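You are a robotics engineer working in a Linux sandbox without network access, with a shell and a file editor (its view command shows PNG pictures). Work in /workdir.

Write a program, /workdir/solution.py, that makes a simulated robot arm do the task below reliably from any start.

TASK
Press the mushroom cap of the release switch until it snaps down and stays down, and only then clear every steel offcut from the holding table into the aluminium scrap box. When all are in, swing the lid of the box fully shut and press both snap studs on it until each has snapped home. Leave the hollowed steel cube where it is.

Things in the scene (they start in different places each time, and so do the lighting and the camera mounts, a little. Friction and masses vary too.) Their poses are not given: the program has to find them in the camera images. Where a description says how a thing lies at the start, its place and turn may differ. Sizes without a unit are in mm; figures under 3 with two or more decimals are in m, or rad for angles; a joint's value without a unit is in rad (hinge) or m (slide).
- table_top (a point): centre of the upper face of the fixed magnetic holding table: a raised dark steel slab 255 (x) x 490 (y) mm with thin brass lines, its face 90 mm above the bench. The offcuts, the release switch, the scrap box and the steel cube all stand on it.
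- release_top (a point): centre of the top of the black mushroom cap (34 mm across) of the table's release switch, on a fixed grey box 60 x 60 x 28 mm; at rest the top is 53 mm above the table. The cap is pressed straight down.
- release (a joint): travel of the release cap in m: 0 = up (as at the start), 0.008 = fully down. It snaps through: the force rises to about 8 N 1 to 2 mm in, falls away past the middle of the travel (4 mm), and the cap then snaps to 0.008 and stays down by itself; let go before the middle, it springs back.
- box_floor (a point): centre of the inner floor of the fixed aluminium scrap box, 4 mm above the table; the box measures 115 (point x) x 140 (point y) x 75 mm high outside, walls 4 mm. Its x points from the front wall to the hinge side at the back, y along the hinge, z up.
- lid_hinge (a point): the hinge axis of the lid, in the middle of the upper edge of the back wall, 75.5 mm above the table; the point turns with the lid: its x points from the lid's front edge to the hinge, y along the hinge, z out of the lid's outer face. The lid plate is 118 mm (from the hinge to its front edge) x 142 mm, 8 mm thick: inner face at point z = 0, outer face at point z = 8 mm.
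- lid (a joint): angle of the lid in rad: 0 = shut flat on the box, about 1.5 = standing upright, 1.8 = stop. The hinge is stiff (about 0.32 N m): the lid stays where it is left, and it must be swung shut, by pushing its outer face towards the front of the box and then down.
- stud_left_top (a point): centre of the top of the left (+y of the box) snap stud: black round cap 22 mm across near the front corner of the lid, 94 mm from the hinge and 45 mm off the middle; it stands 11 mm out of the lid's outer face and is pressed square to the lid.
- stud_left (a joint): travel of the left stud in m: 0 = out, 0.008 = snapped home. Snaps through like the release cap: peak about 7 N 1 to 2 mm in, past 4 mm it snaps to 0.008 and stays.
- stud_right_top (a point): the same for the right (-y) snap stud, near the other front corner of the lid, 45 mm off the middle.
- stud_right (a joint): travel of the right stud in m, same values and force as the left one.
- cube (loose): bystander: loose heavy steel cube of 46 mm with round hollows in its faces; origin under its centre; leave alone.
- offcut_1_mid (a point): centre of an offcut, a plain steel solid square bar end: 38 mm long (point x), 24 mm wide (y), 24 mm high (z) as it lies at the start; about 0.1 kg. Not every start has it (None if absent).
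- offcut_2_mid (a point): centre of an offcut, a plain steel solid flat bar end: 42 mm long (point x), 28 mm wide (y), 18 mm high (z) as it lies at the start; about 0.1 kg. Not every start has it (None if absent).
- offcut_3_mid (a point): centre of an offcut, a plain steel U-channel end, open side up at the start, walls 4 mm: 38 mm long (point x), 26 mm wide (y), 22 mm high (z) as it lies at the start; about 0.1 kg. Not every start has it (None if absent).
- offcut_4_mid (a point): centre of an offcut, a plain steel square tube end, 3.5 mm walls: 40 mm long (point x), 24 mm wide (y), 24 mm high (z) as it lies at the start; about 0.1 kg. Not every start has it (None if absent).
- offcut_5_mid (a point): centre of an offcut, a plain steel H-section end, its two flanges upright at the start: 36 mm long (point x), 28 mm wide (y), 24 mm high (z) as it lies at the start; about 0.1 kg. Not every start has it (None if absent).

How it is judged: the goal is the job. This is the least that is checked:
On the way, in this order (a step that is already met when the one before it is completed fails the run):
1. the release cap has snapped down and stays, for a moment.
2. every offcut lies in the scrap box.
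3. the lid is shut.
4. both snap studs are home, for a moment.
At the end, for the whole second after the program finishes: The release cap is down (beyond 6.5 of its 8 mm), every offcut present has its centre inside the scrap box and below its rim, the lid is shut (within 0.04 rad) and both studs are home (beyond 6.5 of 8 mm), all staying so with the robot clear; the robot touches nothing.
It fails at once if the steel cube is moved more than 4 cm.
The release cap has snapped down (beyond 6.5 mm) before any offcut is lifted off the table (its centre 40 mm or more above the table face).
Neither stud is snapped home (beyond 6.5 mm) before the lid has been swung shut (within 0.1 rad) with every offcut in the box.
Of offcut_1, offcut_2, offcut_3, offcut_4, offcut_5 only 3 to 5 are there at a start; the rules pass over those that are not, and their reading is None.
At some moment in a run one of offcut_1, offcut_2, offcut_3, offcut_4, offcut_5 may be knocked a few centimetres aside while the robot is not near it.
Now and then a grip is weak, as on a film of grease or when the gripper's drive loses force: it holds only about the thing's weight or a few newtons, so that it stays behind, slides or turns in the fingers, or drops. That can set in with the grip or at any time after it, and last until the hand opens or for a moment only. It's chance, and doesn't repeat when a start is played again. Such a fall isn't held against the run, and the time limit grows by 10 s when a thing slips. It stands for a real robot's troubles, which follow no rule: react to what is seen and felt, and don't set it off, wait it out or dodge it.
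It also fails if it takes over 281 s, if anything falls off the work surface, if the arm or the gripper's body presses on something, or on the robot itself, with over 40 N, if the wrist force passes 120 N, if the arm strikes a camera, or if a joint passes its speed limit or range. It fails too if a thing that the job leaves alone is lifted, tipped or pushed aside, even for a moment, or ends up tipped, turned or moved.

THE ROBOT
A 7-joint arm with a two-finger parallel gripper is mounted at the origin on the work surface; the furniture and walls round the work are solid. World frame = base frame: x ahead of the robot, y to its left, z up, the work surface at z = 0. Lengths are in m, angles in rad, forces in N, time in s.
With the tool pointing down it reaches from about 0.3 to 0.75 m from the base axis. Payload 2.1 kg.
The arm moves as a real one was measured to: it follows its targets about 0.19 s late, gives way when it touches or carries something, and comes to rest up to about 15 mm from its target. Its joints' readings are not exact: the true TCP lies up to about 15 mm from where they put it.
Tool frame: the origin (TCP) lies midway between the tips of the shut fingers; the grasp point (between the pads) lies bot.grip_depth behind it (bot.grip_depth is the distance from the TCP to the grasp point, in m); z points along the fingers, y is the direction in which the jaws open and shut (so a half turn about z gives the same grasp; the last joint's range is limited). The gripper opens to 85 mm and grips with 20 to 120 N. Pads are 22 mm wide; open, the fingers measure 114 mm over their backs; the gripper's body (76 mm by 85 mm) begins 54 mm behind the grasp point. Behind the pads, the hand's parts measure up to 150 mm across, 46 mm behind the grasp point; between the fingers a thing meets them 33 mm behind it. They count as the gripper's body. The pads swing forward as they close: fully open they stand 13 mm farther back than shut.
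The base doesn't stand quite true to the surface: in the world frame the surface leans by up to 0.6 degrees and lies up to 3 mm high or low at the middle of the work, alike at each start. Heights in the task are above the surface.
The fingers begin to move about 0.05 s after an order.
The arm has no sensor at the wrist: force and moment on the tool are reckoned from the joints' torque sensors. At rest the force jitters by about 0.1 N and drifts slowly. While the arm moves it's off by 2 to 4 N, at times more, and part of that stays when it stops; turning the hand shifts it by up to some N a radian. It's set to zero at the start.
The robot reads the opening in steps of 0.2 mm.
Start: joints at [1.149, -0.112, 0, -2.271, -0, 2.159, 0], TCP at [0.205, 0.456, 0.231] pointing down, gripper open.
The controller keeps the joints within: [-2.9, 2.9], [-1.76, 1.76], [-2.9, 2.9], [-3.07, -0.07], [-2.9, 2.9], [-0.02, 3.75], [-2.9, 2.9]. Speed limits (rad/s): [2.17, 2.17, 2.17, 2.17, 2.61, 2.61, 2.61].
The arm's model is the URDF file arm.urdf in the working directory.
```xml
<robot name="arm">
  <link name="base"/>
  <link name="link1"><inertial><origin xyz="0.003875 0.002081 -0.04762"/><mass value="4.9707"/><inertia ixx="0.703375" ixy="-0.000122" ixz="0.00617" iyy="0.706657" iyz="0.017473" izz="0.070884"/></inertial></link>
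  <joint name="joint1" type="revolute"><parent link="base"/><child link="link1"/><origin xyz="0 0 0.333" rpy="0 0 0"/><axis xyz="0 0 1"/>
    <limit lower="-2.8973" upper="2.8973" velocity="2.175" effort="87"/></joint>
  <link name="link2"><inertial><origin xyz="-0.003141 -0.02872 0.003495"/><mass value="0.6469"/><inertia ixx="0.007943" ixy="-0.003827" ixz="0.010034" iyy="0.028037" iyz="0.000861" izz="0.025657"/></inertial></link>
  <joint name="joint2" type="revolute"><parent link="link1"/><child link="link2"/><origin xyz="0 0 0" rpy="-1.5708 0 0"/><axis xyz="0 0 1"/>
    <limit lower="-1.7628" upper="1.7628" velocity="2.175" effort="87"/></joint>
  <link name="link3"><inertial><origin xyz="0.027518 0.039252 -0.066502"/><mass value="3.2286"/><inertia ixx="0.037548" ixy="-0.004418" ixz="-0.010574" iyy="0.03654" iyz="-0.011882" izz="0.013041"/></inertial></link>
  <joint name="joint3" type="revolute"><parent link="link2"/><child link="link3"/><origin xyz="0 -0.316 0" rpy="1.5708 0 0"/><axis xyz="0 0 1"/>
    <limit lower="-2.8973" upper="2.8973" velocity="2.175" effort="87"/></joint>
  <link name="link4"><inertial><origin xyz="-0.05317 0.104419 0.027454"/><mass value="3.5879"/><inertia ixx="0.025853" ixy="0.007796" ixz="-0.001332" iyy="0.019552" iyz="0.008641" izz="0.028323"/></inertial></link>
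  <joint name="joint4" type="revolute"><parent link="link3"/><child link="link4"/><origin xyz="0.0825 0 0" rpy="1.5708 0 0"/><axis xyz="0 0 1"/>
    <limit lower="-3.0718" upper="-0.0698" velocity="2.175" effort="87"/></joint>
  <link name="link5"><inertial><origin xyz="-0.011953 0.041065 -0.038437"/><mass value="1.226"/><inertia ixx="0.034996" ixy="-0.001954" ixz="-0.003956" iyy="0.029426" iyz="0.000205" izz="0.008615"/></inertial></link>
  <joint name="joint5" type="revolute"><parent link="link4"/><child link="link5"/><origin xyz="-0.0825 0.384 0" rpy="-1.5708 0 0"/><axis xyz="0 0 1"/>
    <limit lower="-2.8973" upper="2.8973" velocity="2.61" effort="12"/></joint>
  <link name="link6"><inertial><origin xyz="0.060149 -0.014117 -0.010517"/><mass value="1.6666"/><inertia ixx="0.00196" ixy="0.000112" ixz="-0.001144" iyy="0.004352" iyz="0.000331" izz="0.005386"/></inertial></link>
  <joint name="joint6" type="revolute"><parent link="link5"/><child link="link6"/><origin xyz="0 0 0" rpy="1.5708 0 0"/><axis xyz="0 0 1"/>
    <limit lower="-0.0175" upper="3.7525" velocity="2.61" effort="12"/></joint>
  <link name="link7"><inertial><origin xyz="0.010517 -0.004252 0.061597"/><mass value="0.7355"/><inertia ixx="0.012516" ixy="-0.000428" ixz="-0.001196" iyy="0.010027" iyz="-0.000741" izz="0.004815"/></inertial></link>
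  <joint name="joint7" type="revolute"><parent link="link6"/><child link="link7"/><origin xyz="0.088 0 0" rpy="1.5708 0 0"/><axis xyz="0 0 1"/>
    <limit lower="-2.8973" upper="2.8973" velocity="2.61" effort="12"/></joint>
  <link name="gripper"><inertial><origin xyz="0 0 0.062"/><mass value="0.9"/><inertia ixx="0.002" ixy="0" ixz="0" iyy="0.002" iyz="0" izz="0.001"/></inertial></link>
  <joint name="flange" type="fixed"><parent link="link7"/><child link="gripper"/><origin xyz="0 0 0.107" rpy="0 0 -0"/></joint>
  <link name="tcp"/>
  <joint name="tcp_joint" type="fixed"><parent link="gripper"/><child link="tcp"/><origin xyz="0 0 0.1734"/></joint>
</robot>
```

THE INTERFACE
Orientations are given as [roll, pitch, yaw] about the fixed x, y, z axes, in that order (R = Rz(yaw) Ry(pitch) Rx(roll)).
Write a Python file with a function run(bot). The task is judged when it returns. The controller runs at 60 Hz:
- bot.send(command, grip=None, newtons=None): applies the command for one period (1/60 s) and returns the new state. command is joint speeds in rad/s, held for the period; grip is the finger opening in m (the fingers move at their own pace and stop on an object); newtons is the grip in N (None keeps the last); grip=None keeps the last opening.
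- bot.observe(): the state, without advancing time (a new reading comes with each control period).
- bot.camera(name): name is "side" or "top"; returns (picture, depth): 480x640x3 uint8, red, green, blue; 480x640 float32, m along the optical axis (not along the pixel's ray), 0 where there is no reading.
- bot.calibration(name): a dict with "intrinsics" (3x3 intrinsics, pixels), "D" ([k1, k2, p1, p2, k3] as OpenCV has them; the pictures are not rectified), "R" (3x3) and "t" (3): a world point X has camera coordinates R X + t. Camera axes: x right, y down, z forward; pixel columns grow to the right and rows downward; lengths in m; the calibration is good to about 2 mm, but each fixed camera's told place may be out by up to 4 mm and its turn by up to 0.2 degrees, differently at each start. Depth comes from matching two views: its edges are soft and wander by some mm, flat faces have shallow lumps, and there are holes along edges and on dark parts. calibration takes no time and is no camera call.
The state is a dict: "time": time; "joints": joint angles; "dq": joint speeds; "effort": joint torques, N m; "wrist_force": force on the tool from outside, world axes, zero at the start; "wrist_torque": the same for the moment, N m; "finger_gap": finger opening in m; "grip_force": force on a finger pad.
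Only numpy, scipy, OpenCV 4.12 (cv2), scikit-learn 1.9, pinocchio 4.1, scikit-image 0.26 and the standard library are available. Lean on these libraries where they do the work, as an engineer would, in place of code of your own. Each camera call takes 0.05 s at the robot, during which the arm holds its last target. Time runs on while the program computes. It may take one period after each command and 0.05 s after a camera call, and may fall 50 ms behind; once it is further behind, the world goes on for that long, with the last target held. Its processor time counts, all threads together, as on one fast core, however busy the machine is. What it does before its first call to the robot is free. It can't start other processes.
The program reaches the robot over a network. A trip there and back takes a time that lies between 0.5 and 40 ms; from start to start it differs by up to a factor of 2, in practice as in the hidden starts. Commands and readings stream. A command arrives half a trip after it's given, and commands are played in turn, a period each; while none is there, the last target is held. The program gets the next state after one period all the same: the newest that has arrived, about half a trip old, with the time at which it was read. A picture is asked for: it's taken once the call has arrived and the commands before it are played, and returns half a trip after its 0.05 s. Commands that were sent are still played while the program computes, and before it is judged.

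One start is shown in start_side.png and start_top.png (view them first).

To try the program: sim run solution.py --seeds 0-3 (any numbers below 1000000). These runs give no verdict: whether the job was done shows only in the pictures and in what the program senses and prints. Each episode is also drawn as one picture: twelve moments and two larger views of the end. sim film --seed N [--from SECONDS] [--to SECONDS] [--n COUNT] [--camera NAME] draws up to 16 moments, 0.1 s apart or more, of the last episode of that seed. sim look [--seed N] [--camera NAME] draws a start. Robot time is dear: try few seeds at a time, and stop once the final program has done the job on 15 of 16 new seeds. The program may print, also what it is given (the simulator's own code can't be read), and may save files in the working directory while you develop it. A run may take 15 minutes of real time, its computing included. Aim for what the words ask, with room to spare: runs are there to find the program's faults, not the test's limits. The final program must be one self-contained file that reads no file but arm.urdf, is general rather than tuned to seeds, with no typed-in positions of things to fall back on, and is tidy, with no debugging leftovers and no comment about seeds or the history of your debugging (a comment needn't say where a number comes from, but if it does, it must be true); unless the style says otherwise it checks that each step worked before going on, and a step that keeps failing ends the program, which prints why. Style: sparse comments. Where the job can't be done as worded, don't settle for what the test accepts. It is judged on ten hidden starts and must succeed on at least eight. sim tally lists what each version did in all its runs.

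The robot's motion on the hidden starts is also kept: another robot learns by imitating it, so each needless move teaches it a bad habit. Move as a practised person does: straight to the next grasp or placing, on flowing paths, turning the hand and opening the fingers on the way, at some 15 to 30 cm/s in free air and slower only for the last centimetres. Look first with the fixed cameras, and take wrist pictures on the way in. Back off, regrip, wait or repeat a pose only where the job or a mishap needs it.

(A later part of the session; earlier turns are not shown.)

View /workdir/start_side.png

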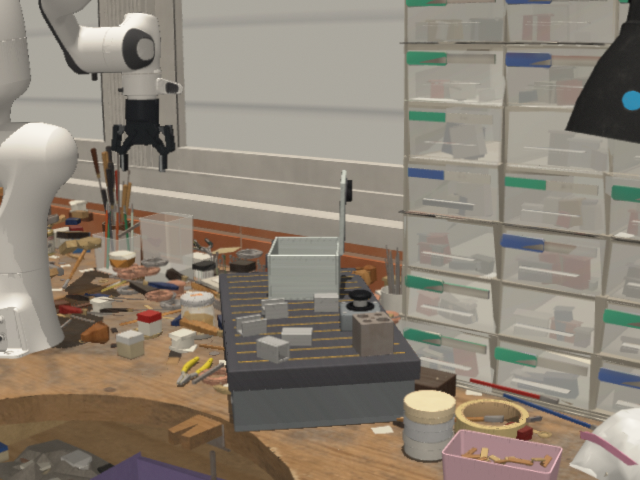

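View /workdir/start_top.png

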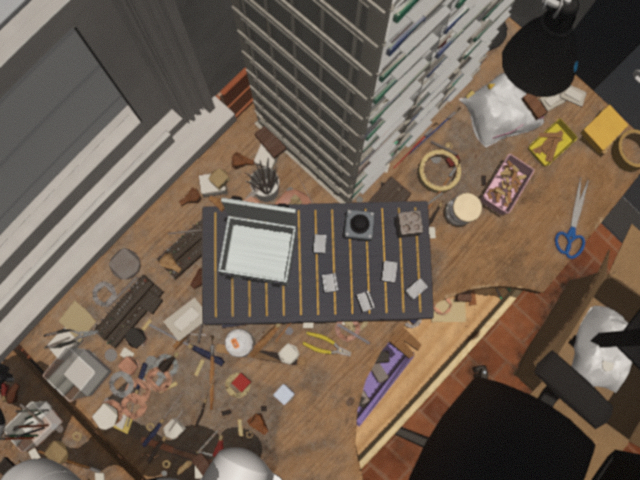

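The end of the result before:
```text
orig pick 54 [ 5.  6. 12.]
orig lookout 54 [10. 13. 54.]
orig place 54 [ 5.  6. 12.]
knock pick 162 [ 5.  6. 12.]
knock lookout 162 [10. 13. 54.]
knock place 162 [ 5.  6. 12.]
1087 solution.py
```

```bash
cd /workdir; sed -n 1,450p solution.py
```

```bash
cd /workdir; sed -n '595,$p' solution.py; awk 'length>120{print FNR": "length}' solution.py
```

```text
"""Release the holding table, clear its offcuts into the scrap box, shut the lid, snap the studs.

Work is done in the table's frame: origin in the middle of its face, z up, x away from the robot.
"""
from collections import deque
from dataclasses import dataclass
from itertools import accumulate, product

import cv2
import numpy as np
import pinocchio as pin
from scipy.ndimage import binary_fill_holes, gaussian_filter1d
from scipy.optimize import minimize
from scipy.spatial import cKDTree
from scipy.spatial.transform import Rotation

TABLE, TABLE_HEIGHT = (0.255, 0.490), 0.090
BOX, WALL, HINGE_HEIGHT = (0.115, 0.140, 0.075), 0.004, 0.0755
LID = (0.118, 0.142, 0.008)
STUD_REACH, STUD_SIDE, STUD_HEIGHT = 0.094, 0.045, 0.011
SWITCH, CAP_WIDTH, CAP_TOP = (0.060, 0.060, 0.028), 0.034, 0.053
SNAP_TRAVEL = 0.008
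CUBE = (0.046, 0.046, 0.046)
OFFCUT = (0.039, 0.026, 0.022)  # typical size

# Marks on the hand: radius and distance behind the TCP.
BODY_RADIUS, FLANGE_RADIUS, FLANGE_BACK = 0.037, 0.0315, 0.1734
WRIST_CAP_RADIUS, WRIST_CAP_BACK = 0.033, 0.348
PAD = 0.022

CRUISE, ACCELERATION = 0.28, 0.8
GRIP_FORCE, PRESS_FORCE, LID_FORCE, BUMP_FORCE = 50.0, 16.0, 11.0, 28.0
OVERTRAVEL = 0.035  # a push is aimed this far beyond its end, as the arm gives way
TRANSIT_ROOM, GRASP_ROOM, LET_GO = 0.015, 0.008, 0.010
# Where the offcuts are let go, in turn: x and y from the middle of the box, height of the underside.
SLOTS = ((0.023, -0.026, 0.014), (0.023, 0.026, 0.014), (-0.023, 0.026, 0.014), (-0.023, -0.026, 0.014),
         (0.0, 0.0, 0.034))

DT = 1 / 60
UP = np.array([0.0, 0.0, 1.0])
GREY, BLUE, DARK = (1 / 3, 1 / 3, 1 / 3), (0.0, 0.0, 1.0), (-1.0, 0.0, 0.3)


class Failure(Exception):
    pass


def rot_z(angle):
    return pin.rpy.rpyToMatrix(0.0, 0.0, float(angle))


def rot_y(angle):
    return pin.rpy.rpyToMatrix(0.0, float(angle), 0.0)


def wrap(angle, period):
    return (angle + period / 2) % period - period / 2


def unit(v):
    return v / np.linalg.norm(v, axis=-1, keepdims=True)


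def disc(radius):
    return cv2.getStructuringElement(cv2.MORPH_ELLIPSE, (2 * radius + 1,) * 2)


def grown(mask, radius):
    return cv2.dilate(mask.astype(np.uint8), disc(radius)) > 0


def opened(mask, radius):
    return cv2.morphologyEx(mask.astype(np.uint8), cv2.MORPH_OPEN, disc(radius)) > 0


def closed(mask, radius):
    return cv2.morphologyEx(mask.astype(np.uint8), cv2.MORPH_CLOSE, disc(radius)) > 0


def blobs(mask, least):
    """Connected parts of at least so many pixels, largest first."""
    _, labels, stats, _ = cv2.connectedComponentsWithStats(mask.astype(np.uint8), connectivity=4)
    areas = stats[1:, cv2.CC_STAT_AREA]
    return [labels == i + 1 for i in np.argsort(-areas) if areas[i] >= least]


def largest(mask, least, what):
    found = blobs(mask, least)
    if not found:
        raise Failure(f"cannot see the {what}")
    return found[0]


@dataclass(eq=False)
class Block:
    centre: np.ndarray
    R: np.ndarray
    size: np.ndarray

    @classmethod
    def standing(cls, xy, yaw, size, floor=0.0):
        return cls(np.array([xy[0], xy[1], floor + size[2] / 2]), rot_z(yaw), np.array(size))

    @property
    def yaw(self):
        return np.arctan2(self.R[1, 0], self.R[0, 0])

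    @property
    def top(self):
        return self.centre[2] + self.size[2] / 2

    @property
    def bottom(self):
        return self.centre[2] - self.size[2] / 2

    def at(self, local):
        return self.centre + np.asarray(local) @ self.R.T

    def local(self, points):
        return (points - self.centre) @ self.R

    def corners(self):
        return self.at(np.array(list(product((-0.5, 0.5), repeat=3))) * self.size)

    def covers(self, points, margin=0.0):
        return (np.abs(self.local(points)[..., :2]) < self.size[:2] / 2 + margin).all(-1)

    def distance(self, points):
        d = np.abs(self.local(points)) - self.size / 2
        return np.linalg.norm(np.maximum(d, 0), axis=-1) + np.minimum(d.max(-1), 0)

    def outline(self, n):
        """Points along the four edges of the top face, and their outward normals."""
        out = np.repeat([[1.0, 0, 0], [0, 1, 0], [-1, 0, 0], [0, -1, 0]], n, axis=0)
        along = out[:, [1, 0, 2]] * np.tile(np.linspace(-0.8, 0.8, n), 4)[:, None]
        return self.at((out + along + UP) * self.size / 2), out @ self.R.T


class Camera:
    def __init__(self, bot, name):
        self.bot, self.name = bot, name
        c = bot.calibration(name)
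        self.K, self.D, self.R, self.t = (np.array(c[k], float) for k in ("intrinsics", "D", "R", "t"))
        pixels = np.dstack(np.meshgrid(np.arange(640.0), np.arange(480.0)))
        flat = cv2.undistortPoints(pixels.reshape(-1, 1, 2), self.K, self.D).reshape(pixels.shape)
        self.rays = np.dstack([flat, np.ones(pixels.shape[:2])]).astype(np.float32)

    @property
    def origin(self):
        return -self.R.T @ self.t

    def shoot(self):
        picture, depth = self.bot.camera(self.name)
        self.picture = picture.astype(np.float32)
        self.depth = np.where(depth > 0, depth, np.nan)

    def rebase(self, frame):
        self.R, self.t = self.R @ frame.rotation, self.R @ frame.translation + self.t

    def cloud(self):
        pose = np.c_[self.R.T, self.origin]
        return cv2.transform(self.rays * self.depth[..., None], pose)

    def on_level(self, mask, z):
        rays = self.rays[mask] @ self.R
        return self.origin + rays * ((z - self.origin[2]) / rays[:, 2:])

    def project(self, points):
        c = points @ self.R.T + self.t
        x, y = c[..., 0] / c[..., 2], c[..., 1] / c[..., 2]
        k1, k2, p1, p2, k3 = self.D
        r = x * x + y * y
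        gain = 1 + r * (k1 + r * (k2 + r * k3)) + 2 * (p1 * y + p2 * x)
        return np.stack([x * gain + p2 * r, y * gain + p1 * r], -1) @ self.K[:2, :2].T + self.K[:2, 2]

    def colour(self, points, picture=None):
        picture = self.picture if picture is None else picture
        uv = self.project(points).astype(np.float32).reshape(-1, points.shape[-2], 2)
        seen = cv2.remap(picture, uv, None, cv2.INTER_LINEAR, borderMode=cv2.BORDER_REPLICATE)
        return seen.reshape(*points.shape[:-1], -1)

    def grey(self, points):
        return self.colour(points).mean(-1)

    def mask(self, blocks, margin):
        mask = np.zeros(self.rays.shape[:2], np.uint8)
        for block in blocks:
            cv2.fillConvexPoly(mask, cv2.convexHull(self.project(block.corners()).round().astype(np.int32)), 1)
        return grown(mask, margin)


def climb(score, start, steps):
    """The nearby maximum of a score."""
    start, steps = np.array(start, float), np.array(steps)
    simplex = np.vstack([np.zeros(len(start)), np.eye(len(start))])
    best = minimize(lambda u: -score(start + u * steps), simplex[0], method="Nelder-Mead",
                    options=dict(initial_simplex=simplex, xatol=0.08, fatol=0.02, maxfev=150))
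    return start + best.x * steps


def outline_contrast(camera, block, reach, channels):
    points, out = block.outline(24)
    inside, outside = camera.colour(np.stack([points - reach * out, points + reach * out])) @ channels
    return np.arcsinh((inside - outside) / 30).mean()


def snap(camera, block, reaches, channels=GREY):
    """Moves a block until the outline of its top lies on the picture's edges."""
    def placed(x):
        return Block.standing(x[:2], x[2], block.size, block.bottom)

    best = [*block.centre[:2], block.yaw]
    for reach in reaches:
        steps = (reach, reach, 2 * reach / block.size[:2].max())
        best = climb(lambda x: outline_contrast(camera, placed(x), reach, channels), best, steps)
    return placed(best)


def known_block(points, size, floor=0.0):
    xy, _, degrees = cv2.minAreaRect(points[:, :2].astype(np.float32))
    return Block.standing(xy, wrap(np.radians(degrees), np.pi / 2), size, floor)


class Scene:
    """What the fixed cameras see. `frame` is the table's pose in the world."""

    def __init__(self, bot):
        self.top, self.side = Camera(bot, "top"), Camera(bot, "side")
        self.top.shoot()
        self.side.shoot()
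        self.find_table()
        cloud = self.top.cloud()
        self.find_box(cloud)
        self.find_switch_and_cube(cloud)
        self.align_side_camera()
        self.map_surroundings(cloud)
        self.offcuts = []
        self.find_offcuts()

    def find_table(self):
        cloud = self.top.cloud()
        level = closed(np.abs(cloud[..., 2] - TABLE_HEIGHT) < 0.014, 1)
        face = largest(opened(level, 3), 6000, "holding table") & np.isfinite(self.top.depth)
        points = cloud[face][::3].astype(float)
        A = np.c_[points[:, :2], np.ones(len(points))]
        keep = np.ones(len(points), bool)
        for _ in range(3):
            plane = np.linalg.lstsq(A[keep], points[keep, 2], rcond=None)[0]
            keep = np.abs(A @ plane - points[:, 2]) < 0.004
        middle = points[:, :2].mean(0)
        lean = pin.exp3(np.array([plane[1], -plane[0], 0.0]))
        flat = pin.SE3(lean, np.r_[middle, plane @ np.r_[middle, 1]])
        self.top.rebase(flat)

        self.table_colour = np.median(self.top.picture[face], axis=0)
        alike = np.abs(cv2.blur(self.top.picture, (3, 3)) - self.table_colour).max(-1) < 14
        slab = largest(closed(opened(level & alike, 2), 6), 6000, "holding table")
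        table = known_block(self.top.on_level(slab, 0.0), (*TABLE, TABLE_HEIGHT), -TABLE_HEIGHT)
        table = snap(self.top, table, (0.012, 0.005, 0.002), DARK)
        turn = pin.SE3(table.R, np.r_[table.centre[:2], 0.0])
        self.top.rebase(turn)
        self.frame = flat * turn
        self.side.rebase(self.frame)
        self.table = Block.standing((0, 0), 0, table.size, -TABLE_HEIGHT)

    def find_box(self, cloud):
        z = cloud[..., 2]
        over = self.table.covers(cloud, 0.005)
        lid_pixels = over & (z > 0.09) & (z < 0.19)
        lid_pixels &= largest(opened(closed(lid_pixels, 1), 2), 150, "open lid of the scrap box")
        walls = cv2.GaussianBlur((over & (z > 0.025) & (z < 0.085)).astype(np.float32), (0, 0), 2)
        around = np.arange(-0.036, 0.0361, 0.004)
        places = np.array(list(product(around - 0.07, around, [0]))) + np.median(cloud[lid_pixels], axis=0) * [1, 1, 0]
        fits = []
        for yaw in np.arange(-0.5, 0.51, 0.05):
            rim, out = Block.standing((0, 0), yaw, BOX).outline(12)
            support = self.top.colour(rim - WALL * (out + 4 * UP) + places[:, None], walls).mean((1, 2))
            fits.append((support.max(), yaw, places[support.argmax()]))
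        _, yaw, xy = max(fits)
        rough = Block.standing(xy, yaw, BOX)

        def rim_contrast(block):
            points, out = block.outline(12)
            rim, beside = self.top.grey(np.stack([points - 0.002 * out, points + 0.003 * out]))
            return np.arcsinh((rim - beside) / 10).mean()

        shifts = np.arange(-0.009, 0.0091, 0.003)
        tries = [Block.standing(rough.at([x, y, 0]), rough.yaw + turn, BOX)
                 for x, y, turn in product(shifts, shifts, np.arange(-0.08, 0.081, 0.04))]
        self.box = snap(self.top, max(tries, key=rim_contrast), (0.002,))

        def edge_contrast(angle):
            lid = self.lid_at(angle)
            edge = lid.at(np.array([[-LID[0] / 2, y, -LID[2] / 2] for y in np.linspace(-0.06, 0.06, 25)]))
            step = 0.003 * self.box.R[:, 0]
            return np.median(self.top.grey(edge + step) - self.top.grey(edge - step))

        upper = (cloud[lid_pixels & (z > 0.12)] - self.hinge) @ self.box.R
        rough = np.median(np.arctan2(upper[:, 2], -upper[:, 0]))
        self.lid_angle = max(rough + np.arange(-0.12, 0.12, 0.005), key=edge_contrast)

    @property
    def hinge(self):
        return self.in_box(BOX[0] / 2, 0, HINGE_HEIGHT)

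    def in_box(self, x, y, height):
        return self.box.at([x, y, height - BOX[2] / 2])

    def on_lid(self, angle, reach, side, out):
        return self.hinge + self.box.R @ rot_y(angle) @ [-reach, side, out]

    def lid_at(self, angle, thickness=LID[2]):
        centre = self.on_lid(angle, LID[0] / 2, 0, thickness / 2)
        return Block(centre, self.box.R @ rot_y(angle), np.array([*LID[:2], thickness]))

    def find_switch_and_cube(self, cloud):
        z = cloud[..., 2]
        free = self.table.covers(cloud, 0.008) & ~self.top.mask([self.box, self.lid_at(self.lid_angle)], 5)
        grey = cv2.blur(self.top.picture.mean(-1), (3, 3))
        high = free & (z > 0.018)
        high = opened(binary_fill_holes(closed(high | grown(high, 6) & np.isnan(z), 2)), 9)
        if not high.any():
            raise Failure("cannot see the release switch")
        black = high & (grey < cv2.blur(grey, (7, 7))[high].min() + 25)
        cap = largest(opened(closed(black, 2), 4), 80, "release cap")
        xy = self.top.on_level(cap, SWITCH[2] + 0.006).mean(0)
        turns = [Block.standing(xy, yaw, SWITCH) for yaw in np.arange(0, np.pi / 2, 0.1)]
        rough = max(turns, key=lambda block: outline_contrast(self.top, block, 0.003, BLUE))
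        self.switch = snap(self.top, rough, (0.002,), BLUE)
        self.cap = Block.standing(self.switch.centre, 0, (CAP_WIDTH, CAP_WIDTH, CAP_TOP))

        free &= ~self.top.mask([self.switch, self.cap], 3)
        face = largest(opened(closed(free & (np.abs(z - CUBE[2]) < 0.012), 1), 3), 200, "steel cube")
        self.cube = snap(self.top, known_block(self.top.on_level(face, CUBE[2]), CUBE), (0.003, 0.002))

    def align_side_camera(self):
        """Shifts the side camera until it agrees with the top one on the fixed things' edges."""
        camera = self.side
        points, along = [], []
        box_foot = Block.standing(self.box.centre, self.box.yaw, (*BOX[:2], 0.0))
        lid = self.lid_at(self.lid_angle)
        for block, n in ((self.table, 24), (self.box, 10), (box_foot, 16), (lid, 12), (self.switch, 8), (self.cube, 8)):
            rim, out = block.outline(n)
            points.append(rim)
            along.append(np.cross(out, block.R[:, 2]))
        for block in (self.box, self.cube):
            feet = block.corners()[::2]
            columns = camera.project(feet)[:, 0]
            for foot in feet[[columns.argmin(), columns.argmax()]]:
                points.append(foot + np.linspace(0.15, 0.9, 20)[:, None] * block.size[2] * UP)
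                along.append(np.tile(UP, (20, 1)))
        points = np.vstack(points)
        across = 0.0013 * unit(np.cross(np.vstack(along), points - camera.origin))

        def contrast(shift):
            moved = points + (shift @ camera.R[:2])[..., None, :]
            step = np.linalg.norm(camera.colour(moved + across) - camera.colour(moved - across), axis=-1)
            return np.arcsinh(step / 30).mean(-1)

        grid = np.array(list(product(np.arange(-0.018, 0.0181, 0.0015), repeat=2)))
        camera.t = camera.t + np.r_[climb(contrast, grid[contrast(grid).argmax()], (0.001, 0.001)), 0]

    def map_surroundings(self, cloud):
        top = self.top
        self.first_picture, self.first_height = top.picture, cloud[..., 2]
        self.box_pixels = top.mask([self.box, self.lid_at(self.lid_angle, LID[2] + STUD_HEIGHT)], 2)
        face = Block.standing((0, 0), 0, (TABLE[0] - 0.006, TABLE[1] - 0.006, 0.0))
        self.open_table = top.mask([face], 0) & ~self.box_pixels & ~top.mask([self.switch, self.cap, self.cube], 2)
        self.nearby = closed(self.table.covers(cloud, 0.15) & (cloud[..., 2] < 0.06), 2)

        depth = np.nan_to_num(top.depth)
        smooth = cv2.morphologyEx(depth, cv2.MORPH_GRADIENT, disc(1)) < 0.05
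        points = cloud[smooth & ~grown(self.box_pixels, 6) & (cloud[..., 2] > -0.07) & (cloud[..., 2] < 0.65)]
        base = self.frame.inverse().translation
        points = points[self.table.covers(points, 0.3) & ~self.table.covers(points, 0.005)
                        & (self.cube.distance(points) > 0.01) & (np.hypot(*(points - base)[:, :2].T) > 0.25)]
        cells = np.round(points / 0.006).astype(np.int64) @ [1, 1 << 12, 1 << 24]
        self.surroundings = cKDTree(points[np.unique(cells, return_index=True)[1]])

    def find_offcuts(self, hand=(), expected=0, strays=False):
        """Renews the list from the last top picture; offcuts that the arm hides are remembered."""
        top = self.top
        cloud = top.cloud()
        z = cloud[..., 2]
        rise = cv2.blur(np.nan_to_num(z - self.first_height), (3, 3))
        hidden = grown(closed(opened((rise > 0.07) & ~(z < 0.11), 3), 5), 5) | top.mask(hand, 2)

        def covered(block):
            return (top.mask([block], 1) & hidden).any()

        unseen = [old for old in self.offcuts if covered(old)]
        seen = [old for old in self.offcuts if old not in unseen and self.edge_share(*old.outline(10), 0.0025) > 0.7]

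        blue = top.picture[..., 2]
        shade = np.minimum(cv2.morphologyEx(blue, cv2.MORPH_OPEN, np.ones((25, 25))), self.table_colour[2])
        shaded = (blue > 1.3 * shade + 10) & grown(opened(z > 0.003, 1), 1)
        pale = (shaded | (blue > 1.3 * self.table_colour[2])) & (blue > 0.75 * top.picture[..., 0])
        likely = (pale | (z > 0.010)) & self.open_table & ~hidden
        seen += self.search(likely, z, seen, covered)
        unseen = [old for old in unseen
                  if len(seen) < expected and all(np.linalg.norm(old.centre - new.centre) > 0.02 for new in seen)]
        if strays and len(seen + unseen) < expected:
            seen += self.find_strays(cloud, np.where(hidden, 0, rise), seen, covered)
        self.in_view, self.offcuts = seen, seen + unseen

    def find_strays(self, cloud, rise, known, covered):
        """Offcuts that have fallen on the bench or on a fixture, or hang on the rim of the box."""
        top, z = self.top, cloud[..., 2]
        changed = (rise > 0.004) & (np.abs(top.picture - self.first_picture)[..., 2] > 15)
        strays = []
        for stray in self.search(changed & self.nearby & ~self.open_table & ~self.box_pixels, z, known, covered):
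            now, before = (self.edge_share(*stray.outline(16), 0.003, p) for p in (top.picture, self.first_picture))
            if now > before + 0.35:
                strays.append(stray)
        high = (z > BOX[2] - 0.02) & self.box.covers(cloud, 0.03) & (self.lid_at(self.lid_angle).distance(cloud) > 0.012)
        for blob in blobs(opened(closed(high & (z < BOX[2] + 0.04), 1), 4), 90):
            perched = known_block(cloud[blob & high], OFFCUT, np.nanpercentile(z[blob], 80) - OFFCUT[2])
            if rise[blob].mean() > 0.025 and not covered(perched):
                strays.append(perched)
        return strays

    def edge_share(self, points, out, reach, picture=None):
        """How much of an outline is paler inside than outside, in light or in shadow."""
        inside, outside = self.top.colour(np.stack([points - reach * out, points + reach * out]), picture)[..., 2]
        return np.tanh(2.5 * np.log((inside + 5) / (outside + 5))).mean(-1)

    def search(self, likely, z, known, covered):
        """Fits offcuts, one by one, to the likely pixels that the known ones do not explain."""
        likely = closed(cv2.blur(likely.astype(np.float32), (3, 3)) > 0.4, 4) & ~self.top.mask(known, 1)
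        found = []
        for _ in range(20):
            rest = blobs(opened(likely, 3), 60)
            if not rest:
                break
            offcut, share = self.fit_offcut(rest[0], z)
            pixels = self.top.mask([offcut], 0)
            raised = (z[pixels] > offcut.bottom + 0.005).mean()
            solid = raised > 0.7 and likely[pixels].mean() > 0.7
            if (share > 0.8 or share > 0.6 and raised > 0.2 or share > 0.35 and solid) and not covered(offcut):
                found.append(offcut)
            likely &= ~grown(pixels, 1)
        return found

    def fit_offcut(self, blob, z):
        heights = z[blob & np.isfinite(z)]
        level = np.percentile(heights, 80) if len(heights) else OFFCUT[2]
        floor = -TABLE_HEIGHT if level < -0.02 else level - OFFCUT[2] if level > 0.044 else 0.0
        height = max(level - floor, OFFCUT[2])
        sparse = np.zeros_like(blob)
        sparse[::2, ::2] = blob[::2, ::2]
```

```text
    @property
    def pose(self):
        tool = self.kinematics(self.wanted)[0]
        R = tool.rotation * [1, -1, -1]
        lean = pin.Quaternion.FromTwoVectors(UP, R[:, 2].copy()).matrix()
        turn = lean.T @ R
        return np.r_[tool.translation, np.arctan2(turn[1, 0], turn[0, 0]), pin.log3(lean)[:2]]

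    def kinematics(self, joints):
        J = pin.computeFrameJacobian(self.model, self.data, joints + self.errors[:7], self.tcp, pin.LOCAL_WORLD_ALIGNED)
        tool = self.base * pin.updateFramePlacement(self.model, self.data, self.tcp)
        tool.translation += self.errors[7:]
        return tool, np.vstack([self.base.rotation @ J[:3], self.base.rotation @ J[3:]])

    def correct(self, sightings):
        """Kalman update; each sighting is (distance behind the TCP, direction, displacement, its spread)."""
        tool, J = self.kinematics(self.state["joints"])
        self.covariance[7:, 7:] += np.eye(3) * 0.001 ** 2
        change = np.zeros(10)
        for back, direction, seen, spread in sightings:
            lever = -back * tool.rotation[:, 2]
            H = np.r_[direction @ J[:3] + np.cross(lever, direction) @ J[3:], direction]
            variance = H @ self.covariance @ H + spread ** 2
            surprise = seen - H @ change
            if surprise ** 2 < 16 * variance:
                gain = self.covariance @ H / variance
                change += gain * surprise
                self.covariance -= np.outer(gain, gain) * variance
        self.errors += change

    def can_turn_to(self, pose):
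        x, y, _ = pose[:3] - self.base.translation
        return abs(np.arctan2(y, x) - pose[3]) < 2.5 and abs(pose[3]) < 2.8

    def solve(self, joints, pose):
        joints, R = joints.copy(), attitude(pose)
        for _ in range(2):
            tool, J = self.kinematics(joints)
            miss = np.r_[pose[:3] - tool.translation, pin.log3(R @ tool.rotation.T)]
            free = [0, 1, 3, 4, 5, 6]
            J = J[:, free]
            joints[free] += np.linalg.solve(J.T @ J + 1e-5 * np.eye(6), J.T @ miss)
        return np.clip(joints, self.model.lowerPositionLimit + 0.08, self.model.upperPositionLimit - 0.08)

    def step(self, pose=None, feeling=False):
        wanted = self.wanted if pose is None else self.solve(self.wanted, pose)
        speed = (wanted - self.wanted) / DT
        acceleration = np.clip((speed - self.speed) / DT, -8, 8)
        self.heading += (np.sign(speed) - self.heading) * np.minimum(np.abs(speed) / 0.03, 0.7)
        behind = (self.recent[0] + self.recent[1]) / 2 - self.state["joints"]

        flange = pin.computeFrameJacobian(self.model, self.data, wanted, self.flange, pin.LOCAL_WORLD_ALIGNED)
        stiffness = np.diag(self.JOINT_STIFFNESS) + flange.T * self.FLANGE_STIFFNESS @ flange
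        damping = np.diag(self.JOINT_DAMPING) + flange.T * self.FLANGE_DAMPING @ flange
        J = self.kinematics(wanted)[1]
        # A shortfall in height is answered by a purely vertical force, so pressing does not skid.
        sink = J[2] @ behind
        level = behind - np.linalg.pinv(J)[:, 2] * sink
        pull = self.GAIN * stiffness @ level + self.VERTICAL_STIFFNESS * sink * J[2]
        if np.linalg.norm(self.felt) < 3:
            self.trim = np.clip(self.trim + DT * (self.TRIM_RATE * pull - 0.5 * self.trim), -self.FRICTION, self.FRICTION)
        inertial = pin.rnea(self.model, self.data, wanted, speed, acceleration) + self.ROTOR_INERTIA * acceleration
        inertial -= pin.computeGeneralizedGravity(self.model, self.data, wanted)
        torque = inertial + damping @ speed + self.FRICTION * self.heading + self.SAG + pull + self.trim
        target = wanted - behind + np.linalg.solve(stiffness, torque)
        target = np.clip(target, self.model.lowerPositionLimit + 0.02, self.model.upperPositionLimit - 0.02)
        fastest = 0.8 * self.model.velocityLimit
        command = np.clip((target - self.target) / DT, -fastest, fastest)
        self.target += command * DT
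        self.wanted, self.speed = wanted, speed
        self.recent.append(wanted)
        self.state = self.bot.send(command, grip=self.opening, newtons=GRIP_FORCE)
        self.force += 0.5 * (self.state["wrist_force"] - self.force)
        if not feeling:
            self.force_zero += np.clip(0.08 * self.felt, -0.15, 0.15)

    def follow(self, path, limit, opening=None, open_after=0.0, feel_within=0.0, touch=8.0, lost=None):
        """Runs along a path and says how it ended: "there", "touched", "bumped" or "lost"."""
        joints = np.array(list(accumulate(path, self.solve, initial=self.wanted))[1:])
        turns = np.abs(np.diff(joints, axis=0))
        if turns.max() > 0.2 or np.linalg.norm(self.kinematics(joints[-1])[0].translation - path[-1, :3]) > 0.002:
            raise Failure("the way ahead is out of the arm's reach")
        poses, left = timed(path, (turns / (0.55 * self.model.velocityLimit)).max(1), limit)
        self.first_touch = -np.inf
        preload = np.linalg.norm(self.felt)
        for i, pose in enumerate(poses):
            if opening is not None and left[0] - left[i] >= open_after:
                self.opening = opening
            feeling = left[i] < feel_within
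            self.step(pose, feeling or (preload > 5 and i < 20))
            if feeling and self.felt[2] > 3.5:
                self.first_touch = max(self.first_touch, self.actual.translation[2])
            if feeling and self.felt[2] > touch:
                return self.yield_to_contact("touched")
            if np.linalg.norm(self.felt) > BUMP_FORCE + (preload if i < 20 else 0):
                return self.yield_to_contact("bumped")
            if lost and lost():
                for ahead in np.cumsum(np.linspace(1, 0, 14)):
                    self.step(np.array([np.interp(i + ahead, np.arange(len(poses)), c) for c in poses.T]))
                return "lost"
        return "there"

    def yield_to_contact(self, outcome):
        self.wanted = np.array(self.state["joints"], float)
        self.recent.extend([self.wanted] * self.recent.maxlen)
        self.speed, self.heading, self.trim = np.zeros((3, 7))
        self.step(feeling=True)
        return outcome

    def wait(self, done, seconds):
        for _ in range(int(seconds / DT)):
            if done():
                return True
            self.step()
        return done()

    def settle(self):
        def still():
            tool, J = self.kinematics(self.state["joints"])
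            return (np.linalg.norm(tool.translation - self.pose[:3]) < 0.002
                    and np.linalg.norm(J[:3] @ self.state["dq"]) < 0.008)
        self.wait(still, 0.4)

    def grip(self):
        self.opening = 0.0
        gaps = []

        def stopped():
            gaps.append(self.gap)
            return len(gaps) > 12 and gaps[-5] - gaps[-1] < 0.0005
        self.wait(stopped, 1.5)
        return self.gap


def sight_wrist_cap(camera, tool):
    """Where the dark cap on the wrist is seen, against where it should be."""
    centre = tool.translation - WRIST_CAP_BACK * tool.rotation[:, 2]
    plane = tool.rotation[:, :2].T
    angles = np.linspace(0, 2 * np.pi, 48, endpoint=False)
    out = np.c_[np.cos(angles), np.sin(angles)] @ plane

    def contrast(shift):
        rim = centre + (shift @ plane)[..., None, :] + WRIST_CAP_RADIUS * out
        return np.arcsinh((camera.grey(rim + 0.0012 * out) - camera.grey(rim - 0.0012 * out)) / 15).mean(-1)

    grid = np.array(list(product(np.arange(-0.018, 0.0181, 0.0015), repeat=2)))
    shift = climb(contrast, grid[contrast(grid).argmax()], (0.001, 0.001))
    return [(WRIST_CAP_BACK, d, s, 0.001) for d, s in zip(plane, shift)] if contrast(shift) > 1.2 else []


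def sight_gripper(camera, tool, shut):
    """Where the black gripper's flanks and upper edge are seen, against where they should be."""
    back = -tool.rotation[:, 2]
    right = unit(np.cross(tool.translation - camera.origin, back))
    near = np.cross(right, back)
    offsets = np.arange(-0.06, 0.0601, 0.0004)
    sightings = []
    black = np.median(camera.grey(tool.translation + 0.15 * back + offsets[110:190, None] * right))

    def edge(values):
        """Index of the first step from black to bright."""
        bright = np.flatnonzero(values > black + 35)
        if not len(bright) or not 8 < bright[0] < len(values) - 10:
            return np.nan
        rise = np.maximum(np.diff(values[bright[0] - 8:bright[0] + 10]), 0) ** 2
        return bright[0] - 7.5 + rise @ np.arange(len(rise)) / rise.sum()

    bands = [(0.148, 0.012, 0.015, (BODY_RADIUS - 0.002, BODY_RADIUS + 0.002), 0.0007)]
    if shut:
        bands.append((0.062, 0.012, 0.008, (0.013, 0.028), 0.0012))
    middle = 0.0
    for level, extent, inside, (least, most), spread in bands:
        axis = tool.translation + middle * right + np.linspace(level - extent, level + extent, 13)[:, None] * back
        reach = inside + np.arange(0, 0.045, 0.0004)
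        halves = inside + 0.0004 * np.array([[edge(row) for row in camera.grey(axis[:, None] + s * reach[:, None] * right)]
                                             for s in (-1, 1)])
        good = (halves.mean(0) > least) & (halves.mean(0) < most)
        if good.sum() < 5:
            break
        middle += np.median(halves[1, good] - halves[0, good]) / 2
        sightings.append((level, right, middle, spread))

    if sightings:
        angles = np.linspace(-0.8, -0.35, 7)[:, None]
        rim = tool.translation + sightings[0][2] * right + FLANGE_RADIUS * (np.cos(angles) * near + np.sin(angles) * right)
        tops = np.array([edge(column) for column in camera.grey(rim[:, None] + (FLANGE_BACK + offsets[90:210, None]) * back)])
        if np.isfinite(tops).sum() > 3:
            upward = unit(np.cross(right, tool.translation + FLANGE_BACK * back - camera.origin))
            sightings.append((FLANGE_BACK, upward, (offsets[90] + 0.0004 * np.nanmedian(tops)) * (back @ upward), 0.0007))
    return sightings


def crowding(lack):
    return (max(lack, 0) / 0.0035) ** 2


class Job:
    def __init__(self, bot, model):
        self.scene = Scene(bot)
        self.arm = Arm(bot, model, self.scene.frame)
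        self.arm.correct(sight_gripper(self.scene.side, self.arm.actual, shut=False))
        self.left, self.placed = len(self.scene.offcuts), 0

    def clearance(self, poses, spheres, blocks):
        """The least distance from the hand to any obstacle, for each pose."""
        points = poses[:, None, :3] + spheres[:, :3] @ attitude(poses).transpose(0, 2, 1)
        nearest = np.min([block.distance(points) for block in blocks], axis=0)
        outer = ~self.scene.table.covers(points, -spheres[:, 3:] - 0.02)
        nearest[outer] = np.minimum(nearest[outer], self.scene.surroundings.query(points[outer], distance_upper_bound=0.08)[0] - 0.004)
        return (nearest - spheres[:, 3]).min(1)

    def choose(self, options, room):
        """Of (cost, poses, spheres, blocks, result), the cheapest once lack of room is paid for."""
        best, best_cost, tightest = None, np.inf, 0
        for cost, poses, spheres, blocks, result in options:
            if cost >= best_cost:
                break
            wanted = np.broadcast_to(room, len(poses))
            if cost + crowding(wanted[tightest] - self.clearance(poses[[tightest]], spheres, blocks)[0]) >= best_cost:
                continue
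            lacks = wanted - self.clearance(poses, spheres, blocks)
            tightest = lacks.argmax()
            cost += crowding(lacks[tightest])
            if cost < best_cost:
                best, best_cost = (result, cost, lacks[tightest]), cost
        return best

    def route(self, goal, lead_in, gap, hang=None, target=None):
        """A flowing path to the goal, entered along the vector lead_in, and the length of its straight start."""
        scene, start = self.scene, self.arm.pose
        out = backwards(start)
        in_box = scene.box.covers(start[:3])
        lift = max(((BOX[2] + 0.005 if in_box else 0.022) - start[2]) / out[2], 0.008)
        if not in_box and start[2] > BOX[2] and scene.table.covers(start[:3], 0.08):
            out = unit((goal - start)[:3] + 0.1 * UP)
        a, b = moved(start, lift * out), moved(goal, lead_in)
        blocks = scene.fixtures() + [o for o in scene.offcuts if o is not target]
        spheres = hand_spheres(gap, hang)

        # A detour bulges towards the robot, where nothing tall stands, early, midway or late on the arc.
        t = np.linspace(0, 1, 100)
        shapes = [t ** m * (1 - t) ** n for m, n in ((2, 2), (2, 6), (6, 2))]
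        bulges = [0 * t] + [size * shape / shape.max() for size in (0.025, 0.05, 0.085) for shape in shapes]
        handles = (0.04, 0.075, 0.11, 0.16, 0.23, 0.32)
        arcs = []
        for first, last in product(handles, handles[:-1]):
            plain = curve(a, b, first * out, last * unit(lead_in))
            for bulge in bulges:
                arc = plain - np.outer(bulge, np.eye(6)[0])
                arcs.append((20 * (arc_length(arc)[-1] + 0.003 / first + 0.003 / last + 0.3 * bulge.max()), arc))
        arcs.sort(key=lambda entry: entry[0])
        ends = self.clearance(np.array([a, b]), spheres, blocks) - 0.001
        room = np.minimum(TRANSIT_ROOM, np.minimum(ends[0] + 0.03 * t, ends[1] + 0.03 * (1 - t)))
        arc, _, lack = self.choose(((cost, arc[2::3], spheres, blocks, arc) for cost, arc in arcs), room[2::3])
        if lack > TRANSIT_ROOM:
            raise Failure("no clear way for the hand")
        return np.vstack([line(start, a), arc, line(b, goal)]), lift

    def travel(self, goal, lead_in, gap):
        path, lift = self.route(goal, lead_in, gap)
        if self.arm.follow(path, easing(0.08), gap, lift) != "there":
            raise Failure("the hand met something on its way")
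        self.arm.settle()

    def sight_hand(self):
        scene, arm = self.scene, self.arm
        scene.top.shoot()
        arm.step()
        scene.side.shoot()
        arm.correct(sight_wrist_cap(scene.top, arm.actual) + sight_gripper(scene.side, arm.actual, shut=True))

    def look(self, strays=False):
        self.scene.top.shoot()
        tool = self.arm.actual
        hand = [Block(tool.act(np.array([0, 0, -back])), tool.rotation, np.array(size))
                for back, size in ((0.025, (0.024, self.arm.gap + 0.03, 0.05)), (0.08, (0.04, 0.135, 0.07)))]
        self.scene.find_offcuts(hand, self.left, strays)

    def back_off(self, height):
        arm = self.arm
        arm.follow(line(arm.pose, moved(arm.pose, height * UP)), easing(0.08))
        arm.settle()

    def press(self, contact, what):
        """Presses a snap button whose top the fingertips meet at the pose `contact`."""
        arm = self.arm
        hover, depth = moved(contact, 0.008 * UP), SNAP_TRAVEL + OVERTRAVEL
        for attempt in range(3):
            start = arm.pose
            way = [curve(start, hover, np.zeros(3), 0.003 * UP)]
            if start[2] < contact[2]:
                risen = moved(start, (contact[2] + 0.005 - start[2]) * UP)
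                way = [line(start, risen), curve(risen, hover, 0.022 * UP, 0.018 * UP)]
            path = np.vstack(way + [line(hover, moved(contact, -depth * UP))])
            outcome = arm.follow(path, easing(0.03, depth + 0.002), feel_within=depth + 0.007, touch=PRESS_FORCE)
            bottom = arm.actual.translation[2]
            snapped = arm.first_touch - bottom > 0.65 * SNAP_TRAVEL
            off = abs(bottom - (contact[2] - SNAP_TRAVEL))
            if outcome == "touched" and (snapped and off < 0.005 or attempt and off < 0.002):
                return
            self.back_off(0.03)
            self.sight_hand()
        raise Failure(f"the {what} does not snap down")

    def release_table(self):
        scene = self.scene
        blocks = [b for b in scene.fixtures() if b not in (scene.cap, scene.switch)]
        spheres = hand_spheres(0.0)
        options = []
        for yaw, pitch in product((0, -0.2), np.arange(0, 0.5, 0.05)):
            shift = rot_z(yaw) @ [-min(pitch / 0.1, 1) * 0.006, 0, PAD / 2 * np.sin(pitch)]
            contact = hand_pose(np.r_[scene.cap.centre[:2], CAP_TOP] + shift, yaw, pitch)
            options.append((4 * pitch + abs(yaw), moved(contact, -SNAP_TRAVEL * UP)[None], spheres, blocks, contact))
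        contact = self.choose(sorted(options, key=lambda o: o[0]), TRANSIT_ROOM + 0.012)[0]
        self.travel(moved(contact, 0.025 * UP), 0.01 * UP, 0.0)
        self.sight_hand()
        self.press(contact, "release cap")
        self.arm.correct([(0.0, UP, contact[2] - SNAP_TRAVEL - self.arm.actual.translation[2], 0.001)])

    def plan_grasp(self, offcut):
        blocks = self.scene.fixtures() + [o for o in self.scene.offcuts if o is not offcut]
        if offcut.bottom < -0.01:
            blocks.append(self.scene.table)
        ways = []
        for quarter, pitch, roll, spare, slide in product(range(-3, 4), (0, 0.2, -0.2, 0.4, -0.4), (0, 0.15, -0.15, 0.3, -0.3),
                                                          (0.026, 0.014), (0, 0.007, -0.007)):
            yaw = wrap(offcut.yaw, np.pi) + quarter * np.pi / 2
            width = offcut.size[1 - quarter % 2]
            cost = (0.3 * abs(yaw - self.scene.box.yaw) + 2 * abs(pitch) + 8 * abs(roll) + 70 * (0.026 - spare)
                    + 100 * abs(slide) + 3 * (width > 0.033) - 0.6 * pitch * np.cos(yaw))
            ways.append((cost, yaw, pitch, roll, width + spare, slide))

        def options():
            for cost, yaw, pitch, roll, gap, slide in sorted(ways):
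                rise = 0.004 + PAD / 2 * np.sin(abs(pitch)) + (gap / 2 + 0.004) * np.sin(abs(roll))
                tips = max(offcut.bottom + rise, offcut.top - 0.026)
                pose = hand_pose(offcut.centre + rot_z(yaw) @ [slide, 0, 0], yaw, pitch, roll)
                if self.arm.can_turn_to(pose):
                    back = backwards(pose)
                    pose = moved(pose, back * (tips - pose[2]) / back[2])
                    yield cost, np.array([pose, moved(pose, 0.03 * back)]), hand_spheres(gap), blocks, (pose, gap)

        return self.choose(options(), GRASP_ROOM)

    def next_grasp(self):
        here = self.arm.pose[:3]
        plans = []
        strays = [o for o in self.scene.offcuts if abs(o.bottom) > 0.01]
        for offcut in sorted(strays or self.scene.offcuts, key=lambda o: (o not in self.scene.in_view, np.linalg.norm(o.centre - here))):
            (pose, gap), cost, lack = self.plan_grasp(offcut)
            plans.append((cost, lack, offcut, pose, gap))
            if cost < 1.0:
                break
        _, lack, *plan = min(plans, key=lambda entry: entry[0])
        if lack > GRASP_ROOM + 0.003:
            raise Failure("no room for the fingers round any offcut")
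        return plan

    def plan_release(self, width, hang):
        scene = self.scene
        x, y, lowest = SLOTS[min(self.placed, len(SLOTS) - 1)]
        spheres, blocks = hand_spheres(width + LET_GO, hang), scene.fixtures()
        ways = sorted((100 * rise + pitch + abs(roll) + 6 * (1 - spread), rise, pitch, roll * np.sign(y), spread)
                      for rise, pitch, roll, spread in product(np.arange(0, 0.05, 0.006), (0, 0.12, 0.24), (0, 0.12, 0.24), (1, 0.8, 0.5)))

        def options():
            for cost, rise, pitch, roll, spread in ways:
                pose = hand_pose(scene.in_box(x, spread * y, lowest + hang + rise), scene.box.yaw, pitch, roll)
                yield cost, np.array([moved(pose, d * backwards(pose)) for d in (0, 0.015, 0.03, 0.045)]), spheres, blocks, pose

        return self.choose(options(), 0.007)[0]

    def pick(self, offcut, pose, gap):
        arm = self.arm
        lead = offcut.top + 0.008 - pose[2]
        path, lift = self.route(pose, lead * backwards(pose), gap, target=offcut)
        outcome = arm.follow(path, easing(0.03), gap, lift, feel_within=lead + 0.005)
        if outcome != "there" and np.linalg.norm(arm.actual.translation - pose[:3]) > 0.006:
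            return False
        arm.settle()
        if arm.grip() > 0.012:
            return True
        self.let_go(gap)
        return False

    def let_go(self, gap):
        self.arm.opening = gap
        if not self.arm.wait(lambda: self.arm.gap > gap - 0.004, 2.0):
            raise Failure("the fingers do not open")

    def place(self, offcut):
        arm = self.arm
        width, hang = arm.gap, np.clip(arm.actual.translation[2] - offcut.bottom, 0.004, 0.018)
        pose = self.plan_release(width, hang)
        lead = max(BOX[2] + 0.006 + hang - pose[2], 0.01)
        path, _ = self.route(pose, lead * backwards(pose), width, hang, offcut)
        outcome = arm.follow(path, easing(0.05), feel_within=lead, lost=lambda: arm.gap < 0.012)
        tips = arm.actual.translation
        if outcome == "lost":
            return False
        self.let_go(arm.gap + LET_GO)
        return self.scene.box.covers(tips, -0.015) and tips[2] < BOX[2] - 0.015

    def step_aside(self, distance):
        """Takes the hand towards the box's end of the table to uncover it."""
        scene, start = self.scene, self.arm.pose
        end = np.sign(scene.box.centre[1])
        y = end * min(end * start[1] + distance, TABLE[1] / 2 + 0.04)
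        goal = hand_pose([min(start[0], scene.box.centre[0] - 0.06), y, 0.13], 0.0)
        way = (start - goal)[:3] * [1, 1, 0]
        if np.linalg.norm(way) > 0.01:
            self.travel(goal, 0.002 * unit(way), 0.04)

    def recount(self):
        """With the whole table in view, an offcut that is nowhere to be seen has fallen into the box."""
        self.step_aside(TABLE[1] + 0.1)
        self.look(strays=True)
        self.placed += max(self.left - len(self.scene.offcuts), 0)
        self.left = len(self.scene.offcuts)

    def clear_table(self):
        scene, mishaps = self.scene, 0
        self.look()
        while scene.offcuts or self.left > 0:
            if not scene.offcuts:
                self.recount()
                continue
            offcut, pose, gap = self.next_grasp()
            delivered = self.pick(offcut, pose, gap) and self.place(offcut)
            scene.offcuts.remove(offcut)
            if delivered:
                self.left, self.placed, mishaps = self.left - 1, self.placed + 1, 0
                self.look()
                continue
            mishaps += 1
            self.step_aside(0.18)
            self.look()
            if mishaps == 6:
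                raise Failure("an offcut keeps escaping the fingers")
            if len(scene.offcuts) < self.left:
                self.recount()

    def shut_lid(self):
        scene, arm = self.scene, self.arm
        rear = scene.box.R[:, 0]

        def pushing(angle):
            return hand_pose(scene.on_lid(angle, STUD_REACH, 0, LID[2]) + PAD / 2 * rear, scene.box.yaw)

        first, last = pushing(scene.lid_angle - 0.05), pushing(0.0)
        edge = scene.on_lid(scene.lid_angle, LID[0], 0, LID[2])
        behind = hand_pose(edge + (PAD / 2 + 0.024) * rear + 0.004 * UP, scene.box.yaw)
        way, lift = self.route(behind, 0.002 * UP, 0.0)
        swing = np.array([pushing(angle) for angle in np.linspace(scene.lid_angle - 0.05, 0, 80)])
        path = np.vstack([way, curve(behind, first, -0.018 * UP, 0.02 * unit(swing[0] - swing[1])[:3]), swing,
                          line(last, moved(last, -OVERTRAVEL * UP))])
        pushed = arc_length(swing)[-1] + OVERTRAVEL + 0.015

        def limit(left):
            return np.minimum(easing(0.03, OVERTRAVEL + 0.003)(left), easing(0.13, pushed)(left))

        outcome = arm.follow(path, limit, 0.0, lift, feel_within=pushed, touch=LID_FORCE)
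        for attempt in range(3):
            if attempt:
                self.back_off(0.02)
                self.sight_hand()
                path = line(arm.pose, moved(last, -OVERTRAVEL * UP))
                outcome = arm.follow(path, easing(0.04, 1.0), feel_within=1.0, touch=2 * LID_FORCE)
            ajar = arm.actual.translation[2] - last[2]
            if outcome == "touched" and abs(ajar) < 0.003:
                return
        self.back_off(0.03)
        raise Failure(f"the lid does not shut: the fingers stop {ajar * 1000:.0f} mm above its place")

    def snap_studs(self):
        scene = self.scene
        for side, name in ((1, "left stud"), (-1, "right stud")):
            top = scene.on_lid(0.0, STUD_REACH, side * STUD_SIDE, LID[2] + STUD_HEIGHT)
            self.press(hand_pose(top, scene.box.yaw), name)


def run(bot):
    cv2.setNumThreads(1)
    model = pin.buildModelFromUrdf("arm.urdf")
    try:
        job = Job(bot, model)
        job.release_table()
        job.clear_table()
        job.shut_lid()
        job.snap_studs()
        job.back_off(0.06)
    except Failure as failure:
        print(f"Stopped: {failure}")
415: 121
461: 129
655: 122
769: 123
779: 123
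780: 126
783: 122
803: 135
919: 127
943: 137
958: 139
963: 128
```

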